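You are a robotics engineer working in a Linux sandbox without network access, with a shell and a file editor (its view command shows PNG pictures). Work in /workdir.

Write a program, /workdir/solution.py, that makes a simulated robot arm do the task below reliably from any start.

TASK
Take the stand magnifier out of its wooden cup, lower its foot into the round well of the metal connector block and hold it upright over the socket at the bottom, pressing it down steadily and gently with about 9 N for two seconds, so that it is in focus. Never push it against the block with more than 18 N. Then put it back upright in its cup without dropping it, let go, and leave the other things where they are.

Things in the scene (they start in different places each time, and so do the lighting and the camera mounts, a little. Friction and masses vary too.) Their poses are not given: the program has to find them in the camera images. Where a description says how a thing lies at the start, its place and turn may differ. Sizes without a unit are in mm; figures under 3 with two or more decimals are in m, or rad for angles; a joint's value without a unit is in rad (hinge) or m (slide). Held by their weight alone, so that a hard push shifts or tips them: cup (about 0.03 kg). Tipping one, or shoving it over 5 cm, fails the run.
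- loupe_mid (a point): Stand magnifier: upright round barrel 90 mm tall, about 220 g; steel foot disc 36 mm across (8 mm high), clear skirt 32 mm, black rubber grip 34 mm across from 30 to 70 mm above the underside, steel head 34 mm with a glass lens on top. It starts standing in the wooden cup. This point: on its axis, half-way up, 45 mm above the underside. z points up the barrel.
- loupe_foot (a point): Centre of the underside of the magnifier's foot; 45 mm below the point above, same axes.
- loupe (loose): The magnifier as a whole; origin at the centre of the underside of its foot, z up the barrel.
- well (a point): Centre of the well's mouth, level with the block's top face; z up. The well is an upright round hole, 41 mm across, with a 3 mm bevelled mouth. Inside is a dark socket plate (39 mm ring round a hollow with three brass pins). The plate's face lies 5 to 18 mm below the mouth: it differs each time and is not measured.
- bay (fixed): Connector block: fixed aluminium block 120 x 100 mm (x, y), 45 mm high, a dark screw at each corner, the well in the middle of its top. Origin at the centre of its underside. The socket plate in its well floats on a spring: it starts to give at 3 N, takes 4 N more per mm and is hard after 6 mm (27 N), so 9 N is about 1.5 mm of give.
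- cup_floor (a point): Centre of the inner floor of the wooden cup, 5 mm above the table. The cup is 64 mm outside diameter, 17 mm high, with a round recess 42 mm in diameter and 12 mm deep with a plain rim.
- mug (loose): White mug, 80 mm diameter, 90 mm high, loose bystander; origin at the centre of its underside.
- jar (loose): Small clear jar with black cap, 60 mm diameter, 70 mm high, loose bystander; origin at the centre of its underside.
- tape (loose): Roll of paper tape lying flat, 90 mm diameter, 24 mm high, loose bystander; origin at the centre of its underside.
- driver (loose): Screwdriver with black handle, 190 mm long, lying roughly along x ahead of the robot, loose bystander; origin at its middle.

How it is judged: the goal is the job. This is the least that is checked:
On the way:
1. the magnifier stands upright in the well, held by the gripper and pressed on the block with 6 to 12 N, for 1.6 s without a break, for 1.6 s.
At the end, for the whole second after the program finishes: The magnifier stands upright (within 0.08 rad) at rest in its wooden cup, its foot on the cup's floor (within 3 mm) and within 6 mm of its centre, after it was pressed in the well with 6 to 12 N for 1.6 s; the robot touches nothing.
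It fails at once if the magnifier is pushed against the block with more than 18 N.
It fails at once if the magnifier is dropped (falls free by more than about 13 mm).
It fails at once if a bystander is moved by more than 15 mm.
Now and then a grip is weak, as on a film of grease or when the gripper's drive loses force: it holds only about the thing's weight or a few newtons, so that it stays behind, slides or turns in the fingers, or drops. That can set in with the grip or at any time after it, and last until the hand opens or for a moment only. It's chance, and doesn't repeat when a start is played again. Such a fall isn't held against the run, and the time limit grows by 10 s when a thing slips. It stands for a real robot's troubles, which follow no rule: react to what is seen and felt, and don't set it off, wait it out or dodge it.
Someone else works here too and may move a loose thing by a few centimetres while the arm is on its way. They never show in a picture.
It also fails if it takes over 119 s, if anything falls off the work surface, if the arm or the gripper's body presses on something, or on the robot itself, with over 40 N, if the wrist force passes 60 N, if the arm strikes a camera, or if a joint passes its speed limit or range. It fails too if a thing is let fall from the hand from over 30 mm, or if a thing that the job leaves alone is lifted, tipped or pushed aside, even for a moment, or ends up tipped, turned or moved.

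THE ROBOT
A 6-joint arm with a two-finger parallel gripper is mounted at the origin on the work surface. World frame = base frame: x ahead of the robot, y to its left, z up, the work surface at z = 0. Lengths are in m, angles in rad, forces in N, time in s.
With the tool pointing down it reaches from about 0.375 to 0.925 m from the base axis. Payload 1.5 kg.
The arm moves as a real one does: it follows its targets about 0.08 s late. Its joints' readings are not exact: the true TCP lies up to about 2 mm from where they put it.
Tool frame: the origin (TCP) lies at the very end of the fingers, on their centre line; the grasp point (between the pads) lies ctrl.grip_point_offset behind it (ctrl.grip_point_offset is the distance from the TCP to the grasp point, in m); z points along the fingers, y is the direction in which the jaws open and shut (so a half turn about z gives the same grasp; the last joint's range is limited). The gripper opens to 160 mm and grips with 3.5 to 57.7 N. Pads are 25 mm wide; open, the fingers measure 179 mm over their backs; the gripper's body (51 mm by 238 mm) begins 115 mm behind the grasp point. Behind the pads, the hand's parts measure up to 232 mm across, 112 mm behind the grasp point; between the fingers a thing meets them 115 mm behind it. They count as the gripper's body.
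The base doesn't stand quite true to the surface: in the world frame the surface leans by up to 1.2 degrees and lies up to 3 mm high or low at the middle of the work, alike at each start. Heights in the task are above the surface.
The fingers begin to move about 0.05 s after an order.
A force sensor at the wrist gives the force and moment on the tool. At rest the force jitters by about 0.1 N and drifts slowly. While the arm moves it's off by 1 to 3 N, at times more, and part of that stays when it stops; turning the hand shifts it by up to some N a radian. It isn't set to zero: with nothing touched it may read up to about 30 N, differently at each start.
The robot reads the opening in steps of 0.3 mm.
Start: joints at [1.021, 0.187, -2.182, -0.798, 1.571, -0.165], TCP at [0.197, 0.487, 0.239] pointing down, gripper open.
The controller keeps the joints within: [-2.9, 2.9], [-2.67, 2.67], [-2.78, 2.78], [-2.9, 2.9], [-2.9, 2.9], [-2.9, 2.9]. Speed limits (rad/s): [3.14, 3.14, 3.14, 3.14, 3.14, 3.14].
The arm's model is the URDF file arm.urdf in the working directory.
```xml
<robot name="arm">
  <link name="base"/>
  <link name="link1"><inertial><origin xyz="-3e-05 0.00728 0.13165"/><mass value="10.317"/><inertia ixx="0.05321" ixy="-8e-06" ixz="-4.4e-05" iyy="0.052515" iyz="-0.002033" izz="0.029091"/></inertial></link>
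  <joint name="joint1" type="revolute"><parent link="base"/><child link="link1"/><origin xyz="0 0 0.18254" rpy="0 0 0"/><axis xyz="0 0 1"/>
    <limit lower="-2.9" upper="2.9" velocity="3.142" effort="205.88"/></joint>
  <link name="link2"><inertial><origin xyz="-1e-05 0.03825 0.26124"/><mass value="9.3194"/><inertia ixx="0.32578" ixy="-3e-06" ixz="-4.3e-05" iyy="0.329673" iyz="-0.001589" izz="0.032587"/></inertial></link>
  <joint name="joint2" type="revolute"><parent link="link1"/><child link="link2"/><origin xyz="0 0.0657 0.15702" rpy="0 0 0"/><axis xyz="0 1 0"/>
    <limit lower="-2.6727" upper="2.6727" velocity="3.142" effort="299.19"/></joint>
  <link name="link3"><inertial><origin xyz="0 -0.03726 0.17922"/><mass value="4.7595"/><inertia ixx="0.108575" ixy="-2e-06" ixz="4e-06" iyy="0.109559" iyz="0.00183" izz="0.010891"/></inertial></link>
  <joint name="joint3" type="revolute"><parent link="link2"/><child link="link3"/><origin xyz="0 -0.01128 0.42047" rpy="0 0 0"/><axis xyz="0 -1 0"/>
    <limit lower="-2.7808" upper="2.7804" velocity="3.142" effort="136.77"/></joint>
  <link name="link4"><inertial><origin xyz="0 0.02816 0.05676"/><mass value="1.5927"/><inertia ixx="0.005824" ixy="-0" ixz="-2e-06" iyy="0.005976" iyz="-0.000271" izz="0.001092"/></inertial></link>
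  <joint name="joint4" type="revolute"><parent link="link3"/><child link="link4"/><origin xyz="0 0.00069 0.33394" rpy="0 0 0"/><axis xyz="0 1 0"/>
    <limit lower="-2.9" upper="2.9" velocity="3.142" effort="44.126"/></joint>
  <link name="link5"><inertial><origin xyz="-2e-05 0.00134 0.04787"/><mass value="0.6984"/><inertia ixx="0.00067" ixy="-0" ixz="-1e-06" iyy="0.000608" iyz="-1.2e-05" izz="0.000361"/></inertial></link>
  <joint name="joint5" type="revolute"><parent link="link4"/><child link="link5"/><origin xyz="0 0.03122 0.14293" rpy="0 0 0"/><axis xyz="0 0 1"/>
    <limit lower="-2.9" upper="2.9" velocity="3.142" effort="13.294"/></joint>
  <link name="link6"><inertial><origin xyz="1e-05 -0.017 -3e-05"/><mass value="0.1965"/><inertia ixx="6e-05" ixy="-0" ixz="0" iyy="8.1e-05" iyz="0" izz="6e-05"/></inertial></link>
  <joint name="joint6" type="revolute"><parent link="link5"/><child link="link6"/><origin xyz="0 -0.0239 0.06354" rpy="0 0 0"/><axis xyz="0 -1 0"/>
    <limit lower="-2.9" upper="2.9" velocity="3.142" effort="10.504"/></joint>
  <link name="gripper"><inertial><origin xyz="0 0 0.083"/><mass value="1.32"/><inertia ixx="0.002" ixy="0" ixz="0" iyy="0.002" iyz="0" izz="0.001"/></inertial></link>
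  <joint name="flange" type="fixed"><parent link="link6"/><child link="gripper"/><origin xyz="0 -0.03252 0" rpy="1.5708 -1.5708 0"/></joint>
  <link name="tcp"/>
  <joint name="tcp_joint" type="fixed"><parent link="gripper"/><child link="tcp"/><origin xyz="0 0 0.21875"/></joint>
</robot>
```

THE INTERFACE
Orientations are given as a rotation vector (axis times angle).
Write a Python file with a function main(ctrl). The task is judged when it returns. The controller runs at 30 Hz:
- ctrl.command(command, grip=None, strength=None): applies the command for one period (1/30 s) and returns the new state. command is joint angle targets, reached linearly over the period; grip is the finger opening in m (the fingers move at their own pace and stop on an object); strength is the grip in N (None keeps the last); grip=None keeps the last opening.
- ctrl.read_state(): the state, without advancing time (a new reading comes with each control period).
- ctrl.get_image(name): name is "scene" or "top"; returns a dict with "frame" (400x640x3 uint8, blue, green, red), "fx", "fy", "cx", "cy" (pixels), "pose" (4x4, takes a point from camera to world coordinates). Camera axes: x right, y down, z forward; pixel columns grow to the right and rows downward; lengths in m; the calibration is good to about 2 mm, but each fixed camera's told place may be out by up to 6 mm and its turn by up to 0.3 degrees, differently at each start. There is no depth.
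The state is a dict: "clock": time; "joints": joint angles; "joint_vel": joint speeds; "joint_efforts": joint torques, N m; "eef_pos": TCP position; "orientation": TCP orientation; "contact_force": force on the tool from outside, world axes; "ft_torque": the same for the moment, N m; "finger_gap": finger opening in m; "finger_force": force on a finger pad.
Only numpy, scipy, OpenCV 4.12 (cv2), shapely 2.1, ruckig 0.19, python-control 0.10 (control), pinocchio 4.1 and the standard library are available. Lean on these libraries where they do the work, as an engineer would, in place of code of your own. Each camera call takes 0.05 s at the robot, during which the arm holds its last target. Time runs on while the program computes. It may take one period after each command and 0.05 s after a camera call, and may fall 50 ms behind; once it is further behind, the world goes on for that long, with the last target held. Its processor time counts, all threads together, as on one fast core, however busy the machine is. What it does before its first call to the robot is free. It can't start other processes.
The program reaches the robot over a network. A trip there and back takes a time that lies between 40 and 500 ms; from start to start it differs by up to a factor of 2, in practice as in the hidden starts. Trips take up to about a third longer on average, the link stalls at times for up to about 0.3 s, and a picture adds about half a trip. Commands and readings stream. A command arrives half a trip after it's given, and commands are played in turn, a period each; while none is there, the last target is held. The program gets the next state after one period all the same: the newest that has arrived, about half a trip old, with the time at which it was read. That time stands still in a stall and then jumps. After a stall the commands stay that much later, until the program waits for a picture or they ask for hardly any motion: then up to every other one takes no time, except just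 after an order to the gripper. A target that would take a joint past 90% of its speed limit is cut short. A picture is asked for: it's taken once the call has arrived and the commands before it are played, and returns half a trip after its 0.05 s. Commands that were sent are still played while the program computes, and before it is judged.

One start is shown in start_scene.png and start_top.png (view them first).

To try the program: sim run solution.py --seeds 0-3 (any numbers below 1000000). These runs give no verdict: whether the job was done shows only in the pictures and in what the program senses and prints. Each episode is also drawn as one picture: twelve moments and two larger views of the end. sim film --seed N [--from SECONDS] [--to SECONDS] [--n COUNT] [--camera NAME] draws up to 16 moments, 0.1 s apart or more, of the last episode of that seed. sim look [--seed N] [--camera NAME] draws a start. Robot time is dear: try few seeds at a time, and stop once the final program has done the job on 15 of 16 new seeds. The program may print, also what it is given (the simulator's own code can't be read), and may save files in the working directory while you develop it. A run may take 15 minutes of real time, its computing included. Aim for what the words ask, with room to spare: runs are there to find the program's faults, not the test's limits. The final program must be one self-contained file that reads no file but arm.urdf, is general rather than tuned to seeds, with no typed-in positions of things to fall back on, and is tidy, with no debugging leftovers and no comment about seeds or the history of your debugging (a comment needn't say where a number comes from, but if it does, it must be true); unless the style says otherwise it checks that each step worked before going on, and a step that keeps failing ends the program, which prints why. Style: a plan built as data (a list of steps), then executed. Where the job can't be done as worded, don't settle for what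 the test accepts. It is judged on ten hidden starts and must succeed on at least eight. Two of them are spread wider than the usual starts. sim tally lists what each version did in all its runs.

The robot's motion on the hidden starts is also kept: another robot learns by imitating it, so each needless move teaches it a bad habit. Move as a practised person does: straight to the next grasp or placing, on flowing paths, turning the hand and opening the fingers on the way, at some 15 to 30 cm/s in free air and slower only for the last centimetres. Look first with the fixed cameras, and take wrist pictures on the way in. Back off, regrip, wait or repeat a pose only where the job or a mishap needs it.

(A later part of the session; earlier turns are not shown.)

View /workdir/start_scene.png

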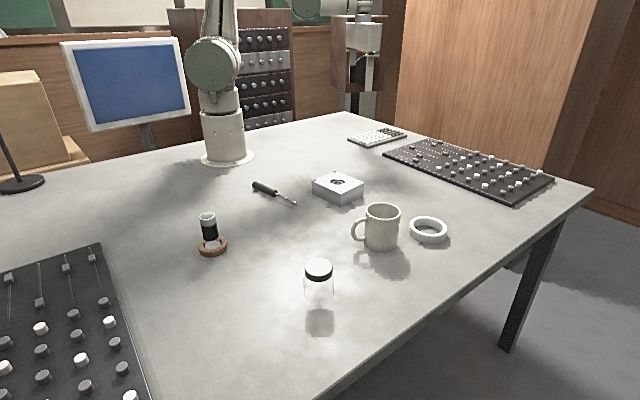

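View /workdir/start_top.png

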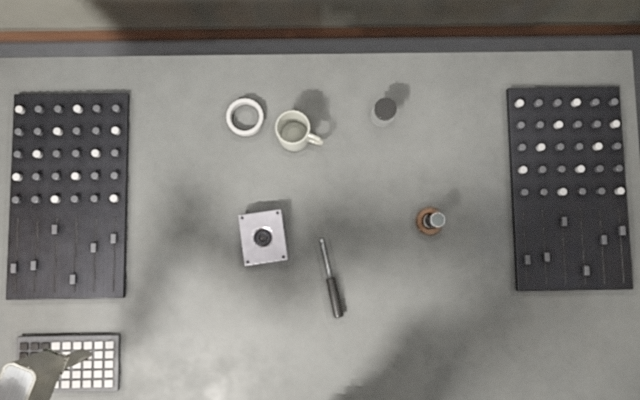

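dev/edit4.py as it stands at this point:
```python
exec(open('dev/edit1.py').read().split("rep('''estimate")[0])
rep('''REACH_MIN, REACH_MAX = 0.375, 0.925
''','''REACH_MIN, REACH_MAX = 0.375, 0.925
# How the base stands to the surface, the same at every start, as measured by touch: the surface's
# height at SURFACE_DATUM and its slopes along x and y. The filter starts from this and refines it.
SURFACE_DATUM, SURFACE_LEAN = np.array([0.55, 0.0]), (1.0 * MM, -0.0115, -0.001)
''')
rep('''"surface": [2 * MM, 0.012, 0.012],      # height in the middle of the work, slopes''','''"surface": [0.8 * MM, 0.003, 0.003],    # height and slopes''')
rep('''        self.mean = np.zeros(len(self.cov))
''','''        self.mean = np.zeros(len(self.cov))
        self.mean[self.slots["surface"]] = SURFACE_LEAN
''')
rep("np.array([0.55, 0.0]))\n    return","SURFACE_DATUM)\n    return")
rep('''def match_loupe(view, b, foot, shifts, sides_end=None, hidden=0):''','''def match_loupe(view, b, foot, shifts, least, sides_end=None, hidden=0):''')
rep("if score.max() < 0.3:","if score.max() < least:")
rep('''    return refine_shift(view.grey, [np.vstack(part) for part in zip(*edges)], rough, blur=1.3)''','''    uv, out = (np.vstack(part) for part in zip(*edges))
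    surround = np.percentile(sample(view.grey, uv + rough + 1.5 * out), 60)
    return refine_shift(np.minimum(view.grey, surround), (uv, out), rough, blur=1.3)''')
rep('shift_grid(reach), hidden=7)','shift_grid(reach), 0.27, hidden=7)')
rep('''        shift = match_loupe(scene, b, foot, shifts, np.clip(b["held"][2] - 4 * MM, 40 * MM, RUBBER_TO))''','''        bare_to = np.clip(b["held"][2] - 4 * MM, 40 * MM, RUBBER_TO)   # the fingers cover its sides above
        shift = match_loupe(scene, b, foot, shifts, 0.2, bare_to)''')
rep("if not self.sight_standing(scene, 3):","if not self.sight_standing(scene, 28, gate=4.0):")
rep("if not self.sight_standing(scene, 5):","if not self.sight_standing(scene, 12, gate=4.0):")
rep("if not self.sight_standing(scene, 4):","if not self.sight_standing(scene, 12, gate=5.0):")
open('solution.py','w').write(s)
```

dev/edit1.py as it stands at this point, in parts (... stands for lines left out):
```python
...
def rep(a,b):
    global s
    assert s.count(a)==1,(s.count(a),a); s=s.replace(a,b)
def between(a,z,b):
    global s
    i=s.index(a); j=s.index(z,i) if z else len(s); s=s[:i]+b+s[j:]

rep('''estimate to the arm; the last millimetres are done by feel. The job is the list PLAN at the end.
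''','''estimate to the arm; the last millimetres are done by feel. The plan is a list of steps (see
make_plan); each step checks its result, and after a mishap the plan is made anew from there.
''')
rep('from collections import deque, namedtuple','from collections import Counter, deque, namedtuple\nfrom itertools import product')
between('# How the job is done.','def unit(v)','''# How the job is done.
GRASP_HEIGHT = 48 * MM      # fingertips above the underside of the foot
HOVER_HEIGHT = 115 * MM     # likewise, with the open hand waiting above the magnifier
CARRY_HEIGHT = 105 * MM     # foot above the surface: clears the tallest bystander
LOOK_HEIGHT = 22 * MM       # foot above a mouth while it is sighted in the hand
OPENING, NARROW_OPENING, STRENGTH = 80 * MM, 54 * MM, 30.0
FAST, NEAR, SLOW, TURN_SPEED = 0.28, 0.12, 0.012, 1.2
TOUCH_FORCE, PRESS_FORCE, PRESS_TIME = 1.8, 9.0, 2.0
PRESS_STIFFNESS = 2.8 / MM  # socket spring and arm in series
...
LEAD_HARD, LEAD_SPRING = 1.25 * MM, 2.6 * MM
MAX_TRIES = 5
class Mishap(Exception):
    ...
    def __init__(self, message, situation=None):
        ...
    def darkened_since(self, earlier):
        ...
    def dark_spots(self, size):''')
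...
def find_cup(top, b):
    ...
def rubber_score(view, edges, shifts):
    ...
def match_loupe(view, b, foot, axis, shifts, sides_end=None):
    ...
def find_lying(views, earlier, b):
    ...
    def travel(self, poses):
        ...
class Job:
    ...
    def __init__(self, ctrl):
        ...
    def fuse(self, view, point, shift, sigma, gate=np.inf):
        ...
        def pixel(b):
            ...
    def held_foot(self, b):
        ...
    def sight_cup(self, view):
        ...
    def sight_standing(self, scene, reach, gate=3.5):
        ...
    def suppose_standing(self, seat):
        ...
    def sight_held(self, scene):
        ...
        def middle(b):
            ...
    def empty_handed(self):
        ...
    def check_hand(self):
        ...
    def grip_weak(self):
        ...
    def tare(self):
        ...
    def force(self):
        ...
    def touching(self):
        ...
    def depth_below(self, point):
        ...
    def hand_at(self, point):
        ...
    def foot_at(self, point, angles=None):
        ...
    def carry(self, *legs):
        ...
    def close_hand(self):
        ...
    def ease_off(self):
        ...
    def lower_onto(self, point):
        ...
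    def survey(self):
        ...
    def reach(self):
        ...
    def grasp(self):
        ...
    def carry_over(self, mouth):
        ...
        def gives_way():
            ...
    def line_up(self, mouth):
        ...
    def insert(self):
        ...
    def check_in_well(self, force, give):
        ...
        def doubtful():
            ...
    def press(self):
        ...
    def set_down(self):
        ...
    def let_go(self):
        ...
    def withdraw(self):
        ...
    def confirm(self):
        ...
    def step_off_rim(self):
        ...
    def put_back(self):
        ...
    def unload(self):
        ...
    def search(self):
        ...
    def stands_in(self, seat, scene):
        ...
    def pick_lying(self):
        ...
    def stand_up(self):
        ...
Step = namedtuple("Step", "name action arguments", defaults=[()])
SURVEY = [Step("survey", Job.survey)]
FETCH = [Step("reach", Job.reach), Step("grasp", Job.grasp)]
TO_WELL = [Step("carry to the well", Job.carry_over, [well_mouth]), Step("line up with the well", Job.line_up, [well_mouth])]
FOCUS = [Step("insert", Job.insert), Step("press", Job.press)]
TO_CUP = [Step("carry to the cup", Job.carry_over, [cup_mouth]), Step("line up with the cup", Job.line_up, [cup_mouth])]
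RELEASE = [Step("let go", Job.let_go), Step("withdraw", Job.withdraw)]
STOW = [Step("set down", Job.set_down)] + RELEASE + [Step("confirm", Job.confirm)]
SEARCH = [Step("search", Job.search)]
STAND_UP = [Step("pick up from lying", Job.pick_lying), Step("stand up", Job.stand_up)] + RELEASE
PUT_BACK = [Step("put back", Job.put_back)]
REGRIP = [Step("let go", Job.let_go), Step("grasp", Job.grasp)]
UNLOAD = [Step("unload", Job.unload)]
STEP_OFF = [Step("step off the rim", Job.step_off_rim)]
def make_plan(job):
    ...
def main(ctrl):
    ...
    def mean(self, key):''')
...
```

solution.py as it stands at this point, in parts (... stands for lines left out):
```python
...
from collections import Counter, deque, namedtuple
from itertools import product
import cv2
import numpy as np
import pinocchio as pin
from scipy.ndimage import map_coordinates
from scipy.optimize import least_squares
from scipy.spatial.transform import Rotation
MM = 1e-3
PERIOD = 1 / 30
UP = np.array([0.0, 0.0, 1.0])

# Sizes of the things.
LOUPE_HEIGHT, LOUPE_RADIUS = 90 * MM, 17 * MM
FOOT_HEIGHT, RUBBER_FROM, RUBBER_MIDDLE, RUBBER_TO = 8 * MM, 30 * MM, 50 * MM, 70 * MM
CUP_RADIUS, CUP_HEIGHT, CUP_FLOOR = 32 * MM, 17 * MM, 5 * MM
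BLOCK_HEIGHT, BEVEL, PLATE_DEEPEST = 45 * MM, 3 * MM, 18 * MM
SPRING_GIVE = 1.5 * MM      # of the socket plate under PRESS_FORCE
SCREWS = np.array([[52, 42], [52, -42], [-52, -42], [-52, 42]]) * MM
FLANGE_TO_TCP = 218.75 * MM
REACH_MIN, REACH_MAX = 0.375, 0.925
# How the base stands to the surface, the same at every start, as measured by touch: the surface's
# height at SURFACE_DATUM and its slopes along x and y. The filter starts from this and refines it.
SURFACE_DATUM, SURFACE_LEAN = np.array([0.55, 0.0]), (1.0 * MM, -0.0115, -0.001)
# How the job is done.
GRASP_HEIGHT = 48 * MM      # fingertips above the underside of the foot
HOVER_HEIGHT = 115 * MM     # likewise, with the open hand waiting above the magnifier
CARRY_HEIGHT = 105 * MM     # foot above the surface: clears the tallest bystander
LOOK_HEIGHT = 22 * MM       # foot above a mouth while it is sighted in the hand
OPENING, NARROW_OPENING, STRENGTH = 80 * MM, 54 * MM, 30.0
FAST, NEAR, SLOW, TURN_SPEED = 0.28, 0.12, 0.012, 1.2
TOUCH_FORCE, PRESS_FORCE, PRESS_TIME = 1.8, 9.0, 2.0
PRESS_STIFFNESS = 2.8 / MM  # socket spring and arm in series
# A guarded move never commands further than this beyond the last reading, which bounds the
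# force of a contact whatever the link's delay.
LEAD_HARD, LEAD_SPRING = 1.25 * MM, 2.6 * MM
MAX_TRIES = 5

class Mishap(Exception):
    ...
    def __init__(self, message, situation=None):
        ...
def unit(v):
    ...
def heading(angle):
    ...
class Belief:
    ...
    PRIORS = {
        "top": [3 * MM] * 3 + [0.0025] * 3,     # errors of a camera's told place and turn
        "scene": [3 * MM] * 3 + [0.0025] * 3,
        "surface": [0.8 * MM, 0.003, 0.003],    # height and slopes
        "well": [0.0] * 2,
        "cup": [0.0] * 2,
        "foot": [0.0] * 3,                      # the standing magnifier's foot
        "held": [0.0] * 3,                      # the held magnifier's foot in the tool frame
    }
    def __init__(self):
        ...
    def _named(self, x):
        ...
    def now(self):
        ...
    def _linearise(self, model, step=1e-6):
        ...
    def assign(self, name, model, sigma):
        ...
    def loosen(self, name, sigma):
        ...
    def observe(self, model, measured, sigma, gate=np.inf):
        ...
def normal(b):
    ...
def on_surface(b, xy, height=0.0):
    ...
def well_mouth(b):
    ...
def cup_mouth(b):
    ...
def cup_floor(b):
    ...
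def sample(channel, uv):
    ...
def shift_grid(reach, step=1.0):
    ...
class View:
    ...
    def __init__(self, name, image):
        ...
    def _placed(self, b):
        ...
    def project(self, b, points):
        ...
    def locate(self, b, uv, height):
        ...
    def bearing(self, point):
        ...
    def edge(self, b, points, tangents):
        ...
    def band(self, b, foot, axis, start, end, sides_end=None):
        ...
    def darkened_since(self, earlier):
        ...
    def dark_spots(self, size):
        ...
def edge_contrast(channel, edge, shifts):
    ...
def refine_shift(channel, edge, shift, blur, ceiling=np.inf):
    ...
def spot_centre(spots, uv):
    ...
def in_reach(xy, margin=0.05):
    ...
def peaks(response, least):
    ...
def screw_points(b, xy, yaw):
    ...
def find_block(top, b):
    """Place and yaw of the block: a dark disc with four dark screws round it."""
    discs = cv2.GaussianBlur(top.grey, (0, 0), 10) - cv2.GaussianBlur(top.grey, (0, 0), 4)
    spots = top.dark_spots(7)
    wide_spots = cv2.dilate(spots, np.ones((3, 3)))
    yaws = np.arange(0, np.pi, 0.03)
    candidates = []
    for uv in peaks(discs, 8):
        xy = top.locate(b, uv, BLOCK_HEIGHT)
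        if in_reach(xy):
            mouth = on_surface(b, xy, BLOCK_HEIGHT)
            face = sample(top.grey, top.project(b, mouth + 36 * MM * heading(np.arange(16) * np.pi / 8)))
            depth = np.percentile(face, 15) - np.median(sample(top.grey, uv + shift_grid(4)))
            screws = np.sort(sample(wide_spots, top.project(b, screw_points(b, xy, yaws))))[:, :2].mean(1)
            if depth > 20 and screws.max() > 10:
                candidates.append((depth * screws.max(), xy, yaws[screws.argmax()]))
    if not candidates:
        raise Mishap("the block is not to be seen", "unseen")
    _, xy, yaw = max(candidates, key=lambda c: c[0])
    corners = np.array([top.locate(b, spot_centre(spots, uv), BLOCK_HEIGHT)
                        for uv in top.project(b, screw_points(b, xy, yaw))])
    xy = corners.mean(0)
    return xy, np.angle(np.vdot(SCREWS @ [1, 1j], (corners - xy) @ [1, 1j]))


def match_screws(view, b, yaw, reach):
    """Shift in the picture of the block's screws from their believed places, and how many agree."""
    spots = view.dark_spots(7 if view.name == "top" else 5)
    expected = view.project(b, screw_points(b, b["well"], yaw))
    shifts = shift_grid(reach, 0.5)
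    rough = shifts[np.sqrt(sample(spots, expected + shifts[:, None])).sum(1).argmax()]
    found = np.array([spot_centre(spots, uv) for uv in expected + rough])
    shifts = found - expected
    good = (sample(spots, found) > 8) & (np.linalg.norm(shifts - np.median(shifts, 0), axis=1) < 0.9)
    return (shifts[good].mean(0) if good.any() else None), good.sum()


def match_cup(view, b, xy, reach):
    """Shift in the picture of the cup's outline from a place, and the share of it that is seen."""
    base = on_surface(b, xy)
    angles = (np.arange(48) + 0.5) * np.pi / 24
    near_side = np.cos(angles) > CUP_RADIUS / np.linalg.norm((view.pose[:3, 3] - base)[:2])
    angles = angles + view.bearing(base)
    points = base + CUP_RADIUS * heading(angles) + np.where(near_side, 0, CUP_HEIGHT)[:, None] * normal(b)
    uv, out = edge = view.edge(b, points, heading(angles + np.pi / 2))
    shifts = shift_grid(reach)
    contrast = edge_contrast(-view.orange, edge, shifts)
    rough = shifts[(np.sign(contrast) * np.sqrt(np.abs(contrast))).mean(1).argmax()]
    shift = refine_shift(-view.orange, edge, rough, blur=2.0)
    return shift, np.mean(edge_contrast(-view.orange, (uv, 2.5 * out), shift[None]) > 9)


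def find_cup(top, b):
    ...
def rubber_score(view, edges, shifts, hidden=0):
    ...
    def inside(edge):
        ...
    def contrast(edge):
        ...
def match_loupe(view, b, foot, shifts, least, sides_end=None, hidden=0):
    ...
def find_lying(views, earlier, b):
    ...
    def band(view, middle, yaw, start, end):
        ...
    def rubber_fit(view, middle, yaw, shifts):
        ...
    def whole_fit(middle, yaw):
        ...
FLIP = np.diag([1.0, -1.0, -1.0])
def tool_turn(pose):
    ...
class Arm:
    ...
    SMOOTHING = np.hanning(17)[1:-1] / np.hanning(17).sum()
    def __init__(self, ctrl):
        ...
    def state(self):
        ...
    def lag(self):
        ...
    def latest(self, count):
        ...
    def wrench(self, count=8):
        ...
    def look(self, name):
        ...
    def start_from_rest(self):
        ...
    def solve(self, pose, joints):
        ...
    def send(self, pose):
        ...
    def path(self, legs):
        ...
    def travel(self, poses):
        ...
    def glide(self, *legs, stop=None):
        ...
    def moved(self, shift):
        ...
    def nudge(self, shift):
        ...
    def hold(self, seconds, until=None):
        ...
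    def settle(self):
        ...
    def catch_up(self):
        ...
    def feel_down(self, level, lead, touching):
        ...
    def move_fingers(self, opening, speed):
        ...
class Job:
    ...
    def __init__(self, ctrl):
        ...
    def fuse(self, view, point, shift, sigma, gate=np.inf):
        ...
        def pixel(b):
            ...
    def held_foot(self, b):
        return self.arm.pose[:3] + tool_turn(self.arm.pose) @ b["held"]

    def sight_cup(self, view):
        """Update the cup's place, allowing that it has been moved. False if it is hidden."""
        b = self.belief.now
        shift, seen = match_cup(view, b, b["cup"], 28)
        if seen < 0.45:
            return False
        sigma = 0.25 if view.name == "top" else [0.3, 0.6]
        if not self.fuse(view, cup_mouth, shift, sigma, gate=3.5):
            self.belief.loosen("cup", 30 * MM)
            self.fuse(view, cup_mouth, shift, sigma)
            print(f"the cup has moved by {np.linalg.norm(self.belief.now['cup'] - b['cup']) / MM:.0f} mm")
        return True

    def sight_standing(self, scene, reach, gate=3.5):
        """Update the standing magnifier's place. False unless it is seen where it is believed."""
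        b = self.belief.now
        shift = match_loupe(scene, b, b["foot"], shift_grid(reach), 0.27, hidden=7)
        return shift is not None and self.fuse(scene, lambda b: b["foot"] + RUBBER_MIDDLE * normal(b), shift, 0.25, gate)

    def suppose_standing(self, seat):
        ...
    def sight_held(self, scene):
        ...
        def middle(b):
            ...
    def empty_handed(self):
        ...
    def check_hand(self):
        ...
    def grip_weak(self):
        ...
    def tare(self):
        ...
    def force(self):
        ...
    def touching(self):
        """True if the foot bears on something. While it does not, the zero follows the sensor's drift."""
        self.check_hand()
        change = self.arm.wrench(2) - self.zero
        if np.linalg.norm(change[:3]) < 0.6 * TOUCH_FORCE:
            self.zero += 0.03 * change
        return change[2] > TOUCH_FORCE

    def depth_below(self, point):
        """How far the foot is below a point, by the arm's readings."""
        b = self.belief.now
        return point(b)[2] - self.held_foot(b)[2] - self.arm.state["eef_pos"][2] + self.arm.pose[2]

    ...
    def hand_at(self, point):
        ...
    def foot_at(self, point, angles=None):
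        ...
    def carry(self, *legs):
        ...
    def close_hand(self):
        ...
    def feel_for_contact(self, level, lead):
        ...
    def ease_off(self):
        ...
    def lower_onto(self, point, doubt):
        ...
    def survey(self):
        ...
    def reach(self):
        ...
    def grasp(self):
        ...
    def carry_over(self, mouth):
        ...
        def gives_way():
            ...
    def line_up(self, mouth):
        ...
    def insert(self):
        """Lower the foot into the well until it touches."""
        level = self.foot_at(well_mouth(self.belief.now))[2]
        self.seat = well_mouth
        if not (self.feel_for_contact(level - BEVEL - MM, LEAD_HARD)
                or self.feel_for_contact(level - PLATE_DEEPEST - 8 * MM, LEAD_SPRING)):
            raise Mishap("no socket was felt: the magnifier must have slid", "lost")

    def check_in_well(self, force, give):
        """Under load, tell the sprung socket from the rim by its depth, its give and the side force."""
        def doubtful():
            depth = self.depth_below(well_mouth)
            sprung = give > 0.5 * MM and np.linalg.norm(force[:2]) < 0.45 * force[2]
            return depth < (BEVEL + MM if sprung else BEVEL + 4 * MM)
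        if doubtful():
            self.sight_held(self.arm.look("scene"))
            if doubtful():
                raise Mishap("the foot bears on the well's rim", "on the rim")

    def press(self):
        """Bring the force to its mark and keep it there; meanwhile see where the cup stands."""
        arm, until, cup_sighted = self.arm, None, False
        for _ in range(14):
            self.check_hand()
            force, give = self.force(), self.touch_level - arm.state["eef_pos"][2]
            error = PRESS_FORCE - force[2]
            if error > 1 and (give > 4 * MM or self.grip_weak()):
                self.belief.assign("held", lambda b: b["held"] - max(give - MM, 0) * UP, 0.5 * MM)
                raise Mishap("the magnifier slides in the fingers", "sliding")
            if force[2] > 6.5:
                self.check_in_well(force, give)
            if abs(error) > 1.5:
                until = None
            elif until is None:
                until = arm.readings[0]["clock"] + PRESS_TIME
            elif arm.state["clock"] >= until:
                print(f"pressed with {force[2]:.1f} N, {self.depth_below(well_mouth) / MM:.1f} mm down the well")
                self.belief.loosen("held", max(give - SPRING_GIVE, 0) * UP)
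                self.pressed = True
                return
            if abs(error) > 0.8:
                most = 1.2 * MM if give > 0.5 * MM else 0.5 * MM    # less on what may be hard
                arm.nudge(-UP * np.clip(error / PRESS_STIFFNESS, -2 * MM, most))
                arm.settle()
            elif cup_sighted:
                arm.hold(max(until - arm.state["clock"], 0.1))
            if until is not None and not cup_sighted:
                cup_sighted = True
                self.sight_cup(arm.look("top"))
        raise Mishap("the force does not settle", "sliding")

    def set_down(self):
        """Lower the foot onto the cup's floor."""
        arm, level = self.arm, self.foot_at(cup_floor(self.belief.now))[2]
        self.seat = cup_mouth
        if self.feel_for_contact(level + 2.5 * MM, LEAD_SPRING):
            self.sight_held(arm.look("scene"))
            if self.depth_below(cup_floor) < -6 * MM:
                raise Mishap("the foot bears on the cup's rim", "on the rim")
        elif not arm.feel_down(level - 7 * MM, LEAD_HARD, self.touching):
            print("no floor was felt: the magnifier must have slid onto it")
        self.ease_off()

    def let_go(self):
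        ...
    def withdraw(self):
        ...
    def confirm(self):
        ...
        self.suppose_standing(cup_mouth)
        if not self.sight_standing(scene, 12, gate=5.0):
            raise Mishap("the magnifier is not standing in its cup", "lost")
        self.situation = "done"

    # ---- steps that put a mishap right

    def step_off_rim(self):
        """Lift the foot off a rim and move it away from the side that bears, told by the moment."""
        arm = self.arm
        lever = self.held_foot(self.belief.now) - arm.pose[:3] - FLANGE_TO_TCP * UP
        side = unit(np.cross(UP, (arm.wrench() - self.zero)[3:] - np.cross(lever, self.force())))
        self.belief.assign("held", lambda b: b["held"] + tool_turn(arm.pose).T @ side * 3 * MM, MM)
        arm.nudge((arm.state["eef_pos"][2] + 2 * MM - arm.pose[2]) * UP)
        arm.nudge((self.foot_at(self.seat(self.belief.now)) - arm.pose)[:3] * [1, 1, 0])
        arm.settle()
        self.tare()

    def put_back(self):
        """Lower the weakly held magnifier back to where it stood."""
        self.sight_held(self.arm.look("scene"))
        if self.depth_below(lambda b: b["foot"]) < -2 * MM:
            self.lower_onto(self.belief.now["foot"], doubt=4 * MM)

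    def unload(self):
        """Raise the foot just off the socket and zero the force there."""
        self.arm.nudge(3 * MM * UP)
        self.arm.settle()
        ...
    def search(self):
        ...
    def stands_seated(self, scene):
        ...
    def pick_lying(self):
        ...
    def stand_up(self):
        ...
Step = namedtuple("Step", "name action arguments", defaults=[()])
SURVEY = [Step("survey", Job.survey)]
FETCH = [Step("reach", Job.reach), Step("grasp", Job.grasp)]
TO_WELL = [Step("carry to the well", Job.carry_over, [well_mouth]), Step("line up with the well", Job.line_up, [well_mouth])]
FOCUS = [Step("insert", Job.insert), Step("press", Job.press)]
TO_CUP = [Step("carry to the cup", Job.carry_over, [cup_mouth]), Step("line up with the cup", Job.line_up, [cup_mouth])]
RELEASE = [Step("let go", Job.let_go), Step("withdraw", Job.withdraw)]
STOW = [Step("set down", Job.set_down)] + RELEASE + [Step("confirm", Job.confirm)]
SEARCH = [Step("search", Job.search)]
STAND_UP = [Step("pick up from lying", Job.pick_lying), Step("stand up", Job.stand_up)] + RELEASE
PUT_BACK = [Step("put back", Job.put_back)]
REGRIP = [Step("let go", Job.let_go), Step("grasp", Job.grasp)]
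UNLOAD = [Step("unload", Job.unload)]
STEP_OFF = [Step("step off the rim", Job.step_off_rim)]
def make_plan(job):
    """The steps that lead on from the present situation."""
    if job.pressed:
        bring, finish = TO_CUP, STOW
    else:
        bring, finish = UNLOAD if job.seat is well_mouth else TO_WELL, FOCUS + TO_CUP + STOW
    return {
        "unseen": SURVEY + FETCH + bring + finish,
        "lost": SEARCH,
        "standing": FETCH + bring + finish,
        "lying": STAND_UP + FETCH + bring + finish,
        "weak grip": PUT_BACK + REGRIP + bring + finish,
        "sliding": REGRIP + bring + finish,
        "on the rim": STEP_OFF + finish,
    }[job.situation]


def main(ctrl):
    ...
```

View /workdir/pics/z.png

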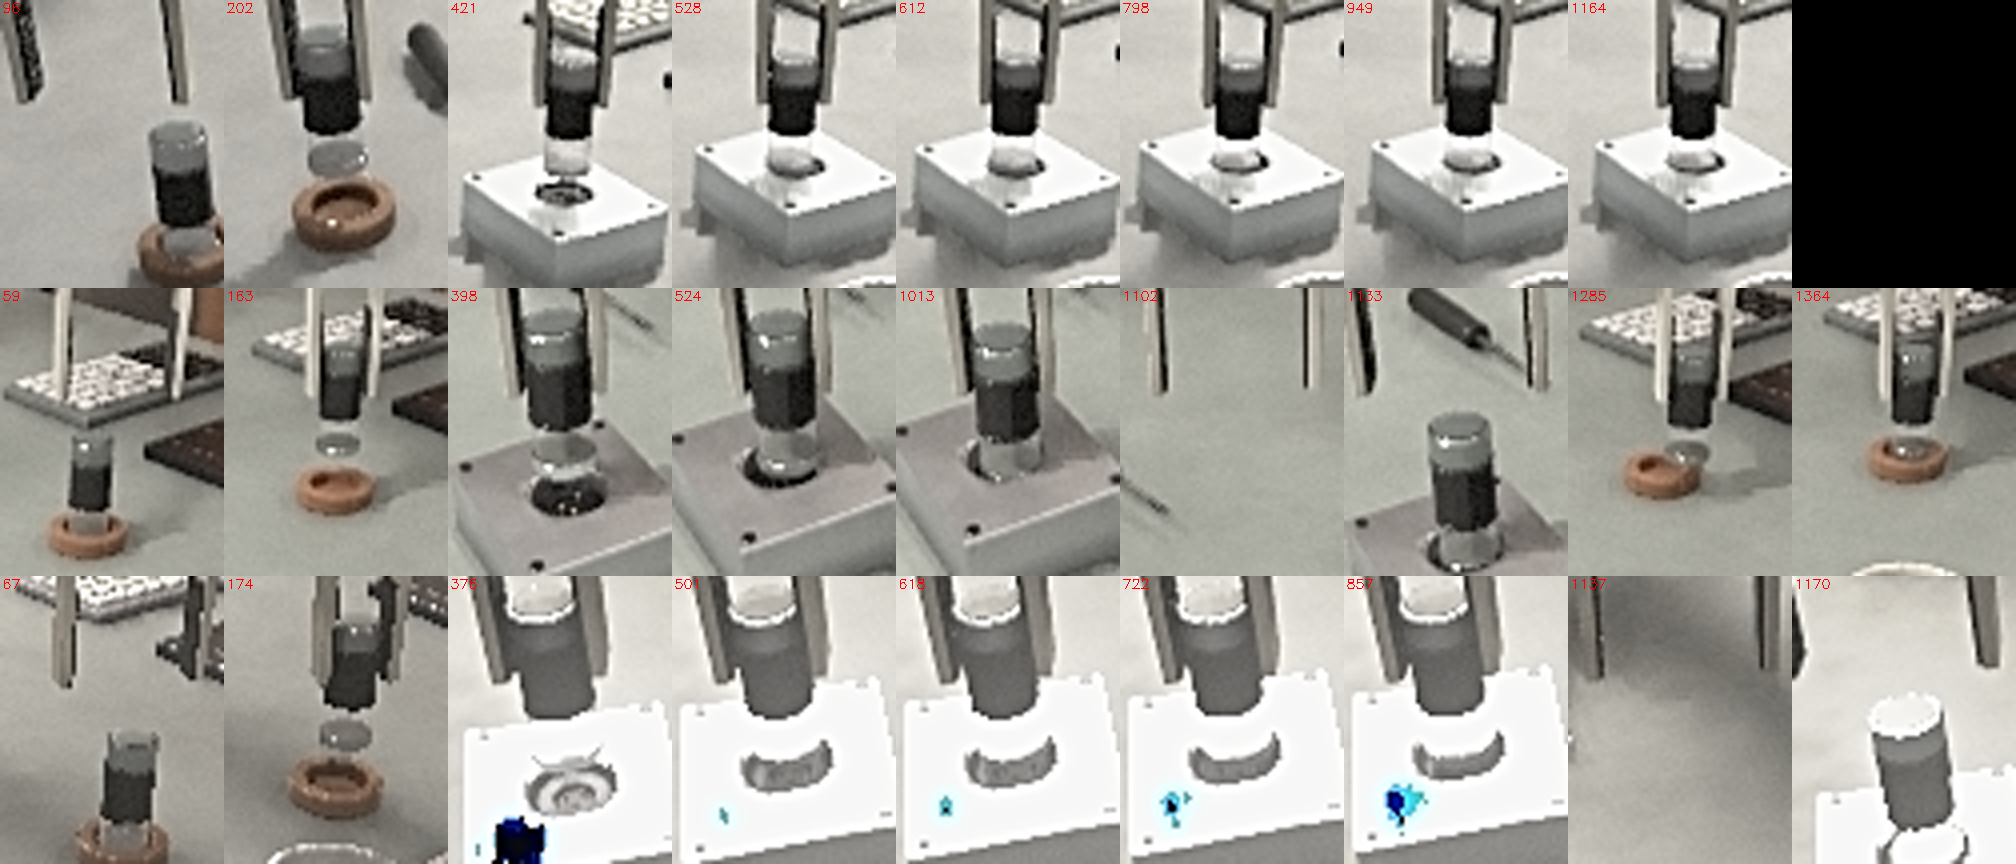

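```bash
cd /workdir; cat > dev/d18.py <<'E'
import sys,pickle,glob;sys.path.insert(0,'.')
from solution import *
np.set_printoptions(precision=1,suppress=True,linewidth=220)
o=[];seen=set()
for f in sorted(glob.glob('data/r_*')):
    d=pickle.load(open(f,'rb'));I=d['ims'];key=round(I[0][1]['pose'][0][3],5)
    if key in seen or I[2][0]!='scene':continue
    seen.add(key);b=I[2][3];t=View('top',I[0][1]);v=View('scene',I[1][1]);xy,yaw=find_block(t,b);b['well']=xy
    sh,n=match_screws(v,b,yaw,9);P=v.project(b,screw_points(b,xy,yaw));sp=v.dark_spots(5)
    F=np.array([spot_centre(sp,p) for p in P+(sh if n else 0)]);print(f[-13:],sh,n,sample(sp,F),(F-P).ravel())
    c=P.mean(0).astype(int)-[45,30];im=cv2.resize(I[1][1]['frame'][c[1]:c[1]+60,c[0]:c[0]+90],None,fx=5,fy=5,interpolation=cv2.INTER_NEAREST)
    for p in F: cv2.circle(im,tuple(((p-c+.5)*5).astype(int)),12,(0,255,0),1)
    o.append(im)
o+=[o[0]*0]*(-len(o)%4);cv2.imwrite('pics/z.png',np.vstack([np.hstack(o[i:i+4]) for i in range(0,len(o),4)]))
E
python dev/d18.py
```

View /workdir/pics/z.png

```text
217153808.pkl [-0.2 -0. ] 4 [ 75.9  34.3 113.2 102.5] [-0.2 -0.1 -0.  -0.1 -0.4  0.1 -0.1  0. ]
217160823.pkl [-0.1  0. ] 4 [116.  127.  103.8  55.9] [-0.1 -0.  -0.1  0.2 -0.2  0.2  0.  -0.3]
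217162803.pkl [ 0.2 -0. ] 4 [108.4 133.1  94.7 124.9] [ 0.5  0.2  0.2  0.  -0.  -0.3  0.1 -0.1]
217169056.pkl [-0.  -0.1] 3 [ 16.5  66.1 142.1  13.5] [-0.6 -0.3  0.  -0.4  0.4  0.4  1.8  3.3]
217313820.pkl [-0.1  0. ] 3 [ 82.6 103.7  75.1 117.3] [-0.2 -0.1 -0.1 -0.1  2.   2.4 -0.   0.2]
217314082.pkl [ 0. -0.] 4 [ 75.5 102.9  83.6  94.1] [-0.1 -0.2 -0.1 -0.1  0.1  0.1  0.2  0. ]
217314637.pkl [ 0. -0.] 4 [ 71.9  77.2  78.6 104.8] [-0.1 -0.3 -0.  -0.   0.3  0.3 -0.  -0.1]
217647557.pkl [ 0.2 -0.2] 4 [ 77.1  69.7  93.8 116.3] [ 0.1  0.1  0.2 -0.5  0.2 -0.5  0.2  0.1]
217686291.pkl [-0.3  0.1] 2 [30.5 40.7 59.2 60.6] [-0.3 -2.7 -0.3 -0.  -0.2  0.1  4.5 -0.6]
217686754.pkl [ 0. -0.] 4 [ 59.8 109.9  89.9  16.9] [-0.3  0.3 -0.1 -0.4  0.2  0.2  0.2 -0.1]
217702024.pkl [ 0.1 -0.1] 4 [128.4 154.1 124.   89.5] [ 0.  -0.2  0.2 -0.1  0.1  0.  -0.  -0. ]
217912277.pkl [-0. -0.] 4 [54.  47.4 90.1 86. ] [-0.3 -0.1  0.2 -0.2 -0.   0.3  0.  -0.1]
217919309.pkl [ 0. -0.] 4 [ 74.9  76.3 168.6 127.4] [ 0.  -0.1 -0.1 -0.2  0.2  0.1  0.   0.2]
217921662.pkl [ 0.1 -0. ] 4 [ 65.2  74.3  84.9 111.6] [ 0.1 -0.1  0.3 -0.2 -0.   0.1  0.1  0. ]
217924493.pkl [-0. -0.] 3 [59.9 66.2 76.3 56. ] [ 1.1  0.1 -0.1  0.3  0.  -0.1  0.  -0.2]
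218249787.pkl [ 0. -0.] 4 [145.3 148.9  86.6 124. ] [-0.1  0.1 -0.  -0.  -0.1 -0.1  0.3 -0.1]
218256734.pkl [-0.  0.] 4 [ 65.3  52.2 110.3  81.9] [-0.8  0.2  0.5 -0.1  0.2 -0.1 -0.  -0. ]
218260849.pkl [0.1 0.1] 4 [111.  130.6 131.9 159.8] [ 0.1  0.2  0.2  0.   0.   0.1  0.1 -0. ]
218263428.pkl [-0.3  0.7] 3 [ 48.9  26.5  32.4 245.2] [-0.2  1.  -0.6  0.4 -0.2  0.9  3.4  0.8]
```

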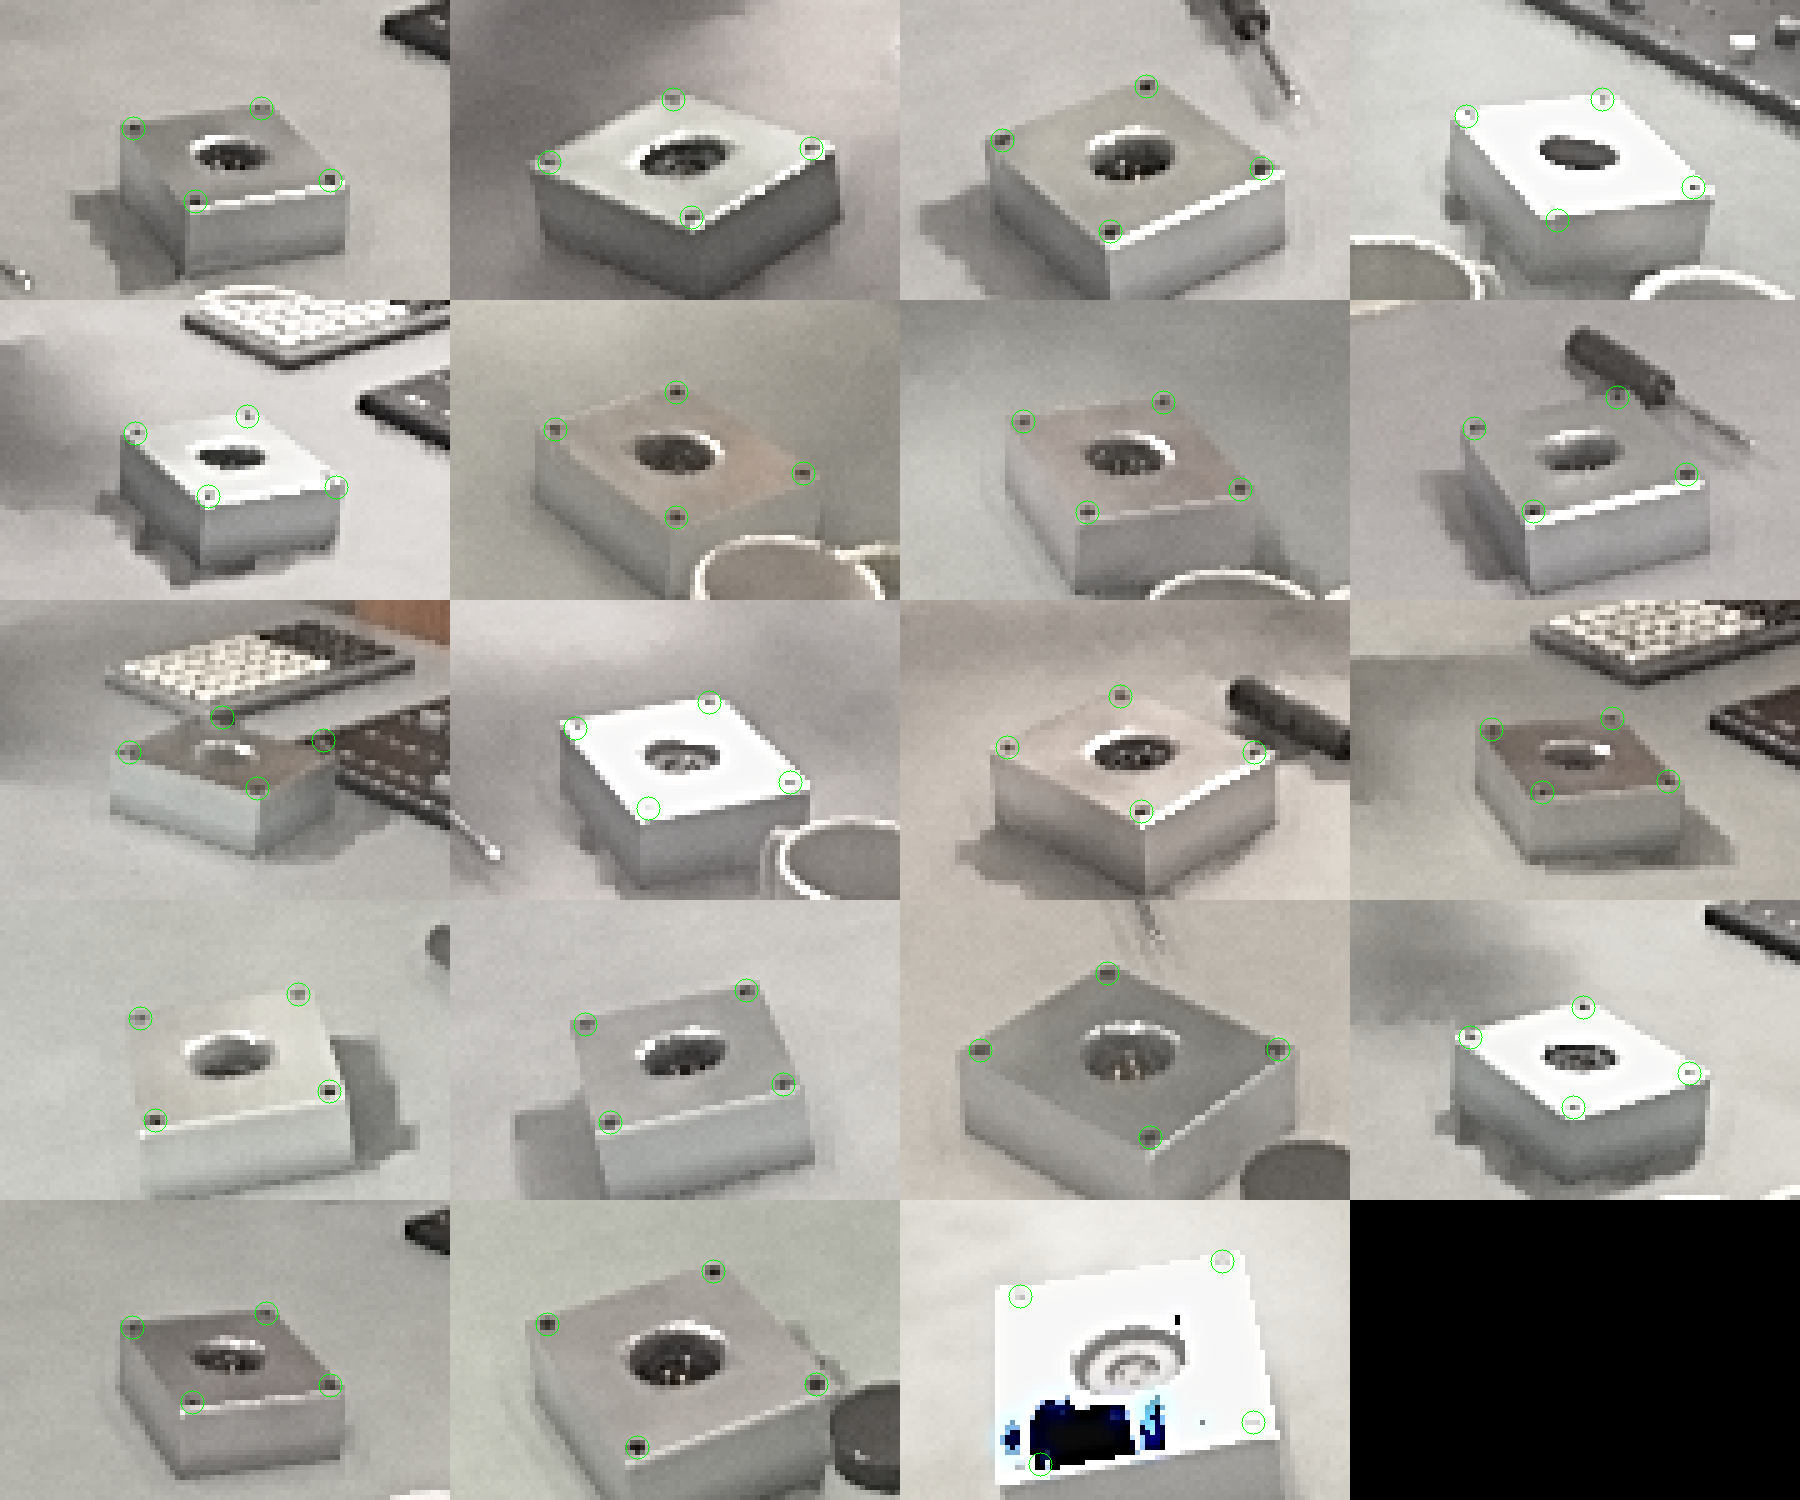

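```bash
cd /workdir; cat > dev/edit7.py <<'E'
exec(open('dev/edit1.py').read().split("rep('''estimate")[0])
rep("np.sqrt(sample(spots, expected + shifts[:, None])).sum(1)","np.log(sample(spots, expected + shifts[:, None]) + 5).sum(1)")
rep("depth = np.percentile(face, 15) - np.median(sample(top.grey, uv + shift_grid(4)))","depth = np.percentile(face, 35) - np.percentile(sample(top.grey, uv + shift_grid(5)), 35)")
rep("[:, :2].mean(1)\n","[:, :3].mean(1)\n")
between("    corners = np.array([top.locate","def match_screws",'''    seen = np.array([top.locate(b, spot_centre(spots, uv), BLOCK_HEIGHT)
                     for uv in top.project(b, screw_points(b, xy, yaw))])
    fit = least_squares(lambda x: (screw_points(b, x[:2], x[2])[:, :2] - seen).ravel() / MM,
                        np.append(xy, yaw), x_scale=[MM, MM, 0.01], loss="cauchy", f_scale=0.7)
    return fit.x[:2], fit.x[2]


''')
rep('''        return self.arm.pose[:3] + tool_turn(self.arm.pose) @ b["held"]''','''        return self.arm.state["eef_pos"] + tool_turn(self.arm.pose) @ b["held"]''')
rep('''        """How far the foot is below a point, by the arm's readings."""
        b = self.belief.now
        return point(b)[2] - self.held_foot(b)[2] - self.arm.state["eef_pos"][2] + self.arm.pose[2]''','''        b = self.belief.now
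        return point(b)[2] - self.held_foot(b)[2]''')
rep('''        return change[2] > TOUCH_FORCE
''','''        return change[2] > TOUCH_FORCE or np.linalg.norm(change[:2]) > SIDE_FORCE

    def pushed_aside(self):
        """True if the force on the foot is mostly sideways, as from a bevel or a wall."""
        force = self.force()
        return np.linalg.norm(force[:2]) > max(0.8 * SIDE_FORCE, 0.55 * force[2])
''')
rep("TOUCH_FORCE, PRESS_FORCE, PRESS_TIME = 1.8, 9.0, 2.0","TOUCH_FORCE, SIDE_FORCE, PRESS_FORCE, PRESS_TIME = 1.8, 2.5, 9.0, 2.0")
between("    def check_in_well","    def press(self",'''    def check_in_well(self, load, give):
        """Tell the sprung socket from the rim: by the side force, by its depth and by its give."""
        sprung = give > 0.12 * MM * (load - 3.0)

        def too_high():
            return self.depth_below(well_mouth) < BEVEL + (0.5 if sprung else 3.5) * MM
        if too_high() and not self.pushed_aside():
            self.sight_held(self.arm.look("scene"))     # it may just have slid down in the fingers
        if too_high() or self.pushed_aside():
            raise Mishap("the foot bears on the well's rim", "on the rim")

''')
rep('''            error = PRESS_FORCE - force[2]
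''','''            error = PRESS_FORCE - force[2]
            self.check_in_well(force[2], give)
            if not self.touching():
                raise Mishap("the foot has lost its footing", "afloat")
''')
rep('''            if force[2] > 6.5:
                self.check_in_well(force, give)
''','')
rep('''        "on the rim": STEP_OFF + finish,''','''        "on the rim": STEP_OFF + finish,
        "afloat": finish,''')
between("    def step_off_rim","    def put_back",'''    def step_off_rim(self):
        """Lift the foot off a rim and move it away from the side that bears."""
        arm, mouth, force = self.arm, self.seat, self.force()
        if self.pushed_aside():
            side = -unit(force * [1, 1, 0])
        else:
            lever = self.held_foot(self.belief.now) - arm.state["eef_pos"] - FLANGE_TO_TCP * UP
            side = unit(np.cross(UP, (arm.wrench() - self.zero)[3:] - np.cross(lever, force)))
        self.belief.loosen("well" if mouth is well_mouth else "cup", 4 * MM)
        self.belief.observe(lambda b: (self.held_foot(b) - mouth(b)) @ side, 3.8 * MM, 0.5 * MM)
        level = arm.state["eef_pos"][2] + 2 * MM
        arm.nudge((level - arm.pose[2]) * UP)
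        arm.nudge((self.foot_at(mouth(self.belief.now)) - arm.pose)[:3] * [1, 1, 0])
        arm.settle()

''')
rep('''            if self.depth_below(cup_floor) < -6 * MM:''','''            if self.depth_below(cup_floor) < -6 * MM or self.pushed_aside():''')
rep('''    points = base + CUP_RADIUS * heading(angles) + np.where(near_side, 0, CUP_HEIGHT)[:, None] * normal(b)''','''    heights = np.where(near_side, CUP_SHADED, CUP_HEIGHT)
    points = base + CUP_RADIUS * heading(angles) + heights[:, None] * normal(b)''')
rep('''BLOCK_HEIGHT, BEVEL,''','''CUP_SHADED = 2 * MM         # the foot of its wall, too dark to show as orange
BLOCK_HEIGHT, BEVEL,''')
rep("else [0.3, 0.6]","else [0.3, 0.45]")
open('solution.py','w').write(s)
E
python dev/edit7.py; python dev/d18.py | cut -c1-30 | tail -4; python dev/replay.py | head -9
mkdir -p looks; for s in $(seq 100 159); do (sim look --seed $s --camera top >/dev/null; mv pics/look_$s*.png looks/top_$s.png) ; done; ls looks | wc -l; python -c "import cv2;print(cv2.imread('looks/top_100.png').shape)"
```

```text
218249787.pkl [0.1 0. ] 4 [145
218256734.pkl [0.1 0.1] 4 [ 65
218260849.pkl [0.2 0.2] 4 [111
218263428.pkl [-0.2  0.9] 3 [ 
the magnifier has slid by 12 mm
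7 [ 0.4 -0.3] [1.6 1.1 1.1] [445.5 -53. ] [  1.2 -12.2  -1.7] [ 0.3  0.1 59.7]
the magnifier has slid by 16 mm
8 [ 1.6 -1.4] [1.8 1.9 1.7] [399.  368.7] [  0.9 -11.   -2.6] [-0.9  0.1 62.9]
the magnifier has slid by 9 mm
9 [0.5 0.5] [1.5 1.1 1.2] [471.  -29.1] [  1.2 -10.   -0.1] [-1.6 -0.1 57.7]
the magnifier has slid by 14 mm
10 [-1.5  0.5] [1.5 1.5 1.3] [533.3 130.1] [  1.1 -11.6  -0.8] [ 0.9 -0.5 61. ]
the magnifier has slid by 24 mm
0
mv: cannot stat 'pics/look_100*.png': No such file or directory
mv: cannot stat 'pics/look_101*.png': No such file or directory
mv: cannot stat 'pics/look_102*.png': No such file or directory
mv: cannot stat 'pics/look_103*.png': No such file or directory
mv: cannot stat 'pics/look_104*.png': No such file or directory
mv: cannot stat 'pics/look_105*.png': No such file or directory
mv: cannot stat 'pics/look_106*.png': No such file or directory
mv: cannot stat 'pics/look_107*.png': No such file or directory
mv: cannot stat 'pics/look_108*.png': No such file or directory
mv: cannot stat 'pics/look_109*.png': No such file or directory
mv: cannot stat 'pics/look_110*.png': No such file or directory
mv: cannot stat 'pics/look_111*.png': No such file or directory
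mv: cannot stat 'pics/look_112*.png': No such file or directory
mv: cannot stat 'pics/look_113*.png': No such file or directory
mv: cannot stat 'pics/look_114*.png': No such file or directory
mv: cannot stat 'pics/look_115*.png': No such file or directory
mv: cannot stat 'pics/look_116*.png': No such file or directory
mv: cannot stat 'pics/look_117*.png': No such file or directory
mv: cannot stat 'pics/look_118*.png': No such file or directory
mv: cannot stat 'pics/look_119*.png': No such file or directory
mv: cannot stat 'pics/look_120*.png': No such file or directory
mv: cannot stat 'pics/look_121*.png': No such file or directory
mv: cannot stat 'pics/look_122*.png': No such file or directory
mv: cannot stat 'pics/look_123*.png': No such file or directory
mv: cannot stat 'pics/look_124*.png': No such file or directory
mv: cannot stat 'pics/look_125*.png': No such file or directory
mv: cannot stat 'pics/look_126*.png': No such file or directory
mv: cannot stat 'pics/look_127*.png': No such file or directory
mv: cannot stat 'pics/look_128*.png': No such file or directory
mv: cannot stat 'pics/look_129*.png': No such file or directory
mv: cannot stat 'pics/look_130*.png': No such file or directory
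mv: cannot stat 'pics/look_131*.png': No such file or directory
mv: cannot stat 'pics/look_132*.png': No such file or directory
mv: cannot stat 'pics/look_133*.png': No such file or directory
mv: cannot stat 'pics/look_134*.png': No such file or directory
mv: cannot stat 'pics/look_135*.png': No such file or directory
mv: cannot stat 'pics/look_136*.png': No such file or directory
mv: cannot stat 'pics/look_137*.png': No such file or directory
mv: cannot stat 'pics/look_138*.png': No such file or directory
mv: cannot stat 'pics/look_139*.png': No such file or directory
mv: cannot stat 'pics/look_140*.png': No such file or directory
mv: cannot stat 'pics/look_141*.png': No such file or directory
mv: cannot stat 'pics/look_142*.png': No such file or directory
mv: cannot stat 'pics/look_143*.png': No such file or directory
mv: cannot stat 'pics/look_144*.png': No such file or directory
mv: cannot stat 'pics/look_145*.png': No such file or directory
mv: cannot stat 'pics/look_146*.png': No such file or directory
mv: cannot stat 'pics/look_147*.png': No such file or directory
mv: cannot stat 'pics/look_148*.png': No such file or directory
mv: cannot stat 'pics/look_149*.png': No such file or directory
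mv: cannot stat 'pics/look_150*.png': No such file or directory
mv: cannot stat 'pics/look_151*.png': No such file or directory
mv: cannot stat 'pics/look_152*.png': No such file or directory
mv: cannot stat 'pics/look_153*.png': No such file or directory
mv: cannot stat 'pics/look_154*.png': No such file or directory
mv: cannot stat 'pics/look_155*.png': No such file or directory
mv: cannot stat 'pics/look_156*.png': No such file or directory
mv: cannot stat 'pics/look_157*.png': No such file or directory
mv: cannot stat 'pics/look_158*.png': No such file or directory
mv: cannot stat 'pics/look_159*.png': No such file or directory
[ WARN:0@0.008] global loadsave.cpp:275 findDecoder imread_('looks/top_100.png'): can't open/read file: check file path/integrity
Traceback (most recent call last):
  File "<string>", line 1, in <module>
    import cv2;print(cv2.imread('looks/top_100.png').shape)
                     ^^^^^^^^^^^^^^^^^^^^^^^^^^^^^^^^^^^^^
AttributeError: 'NoneType' object has no attribute 'shape'
```

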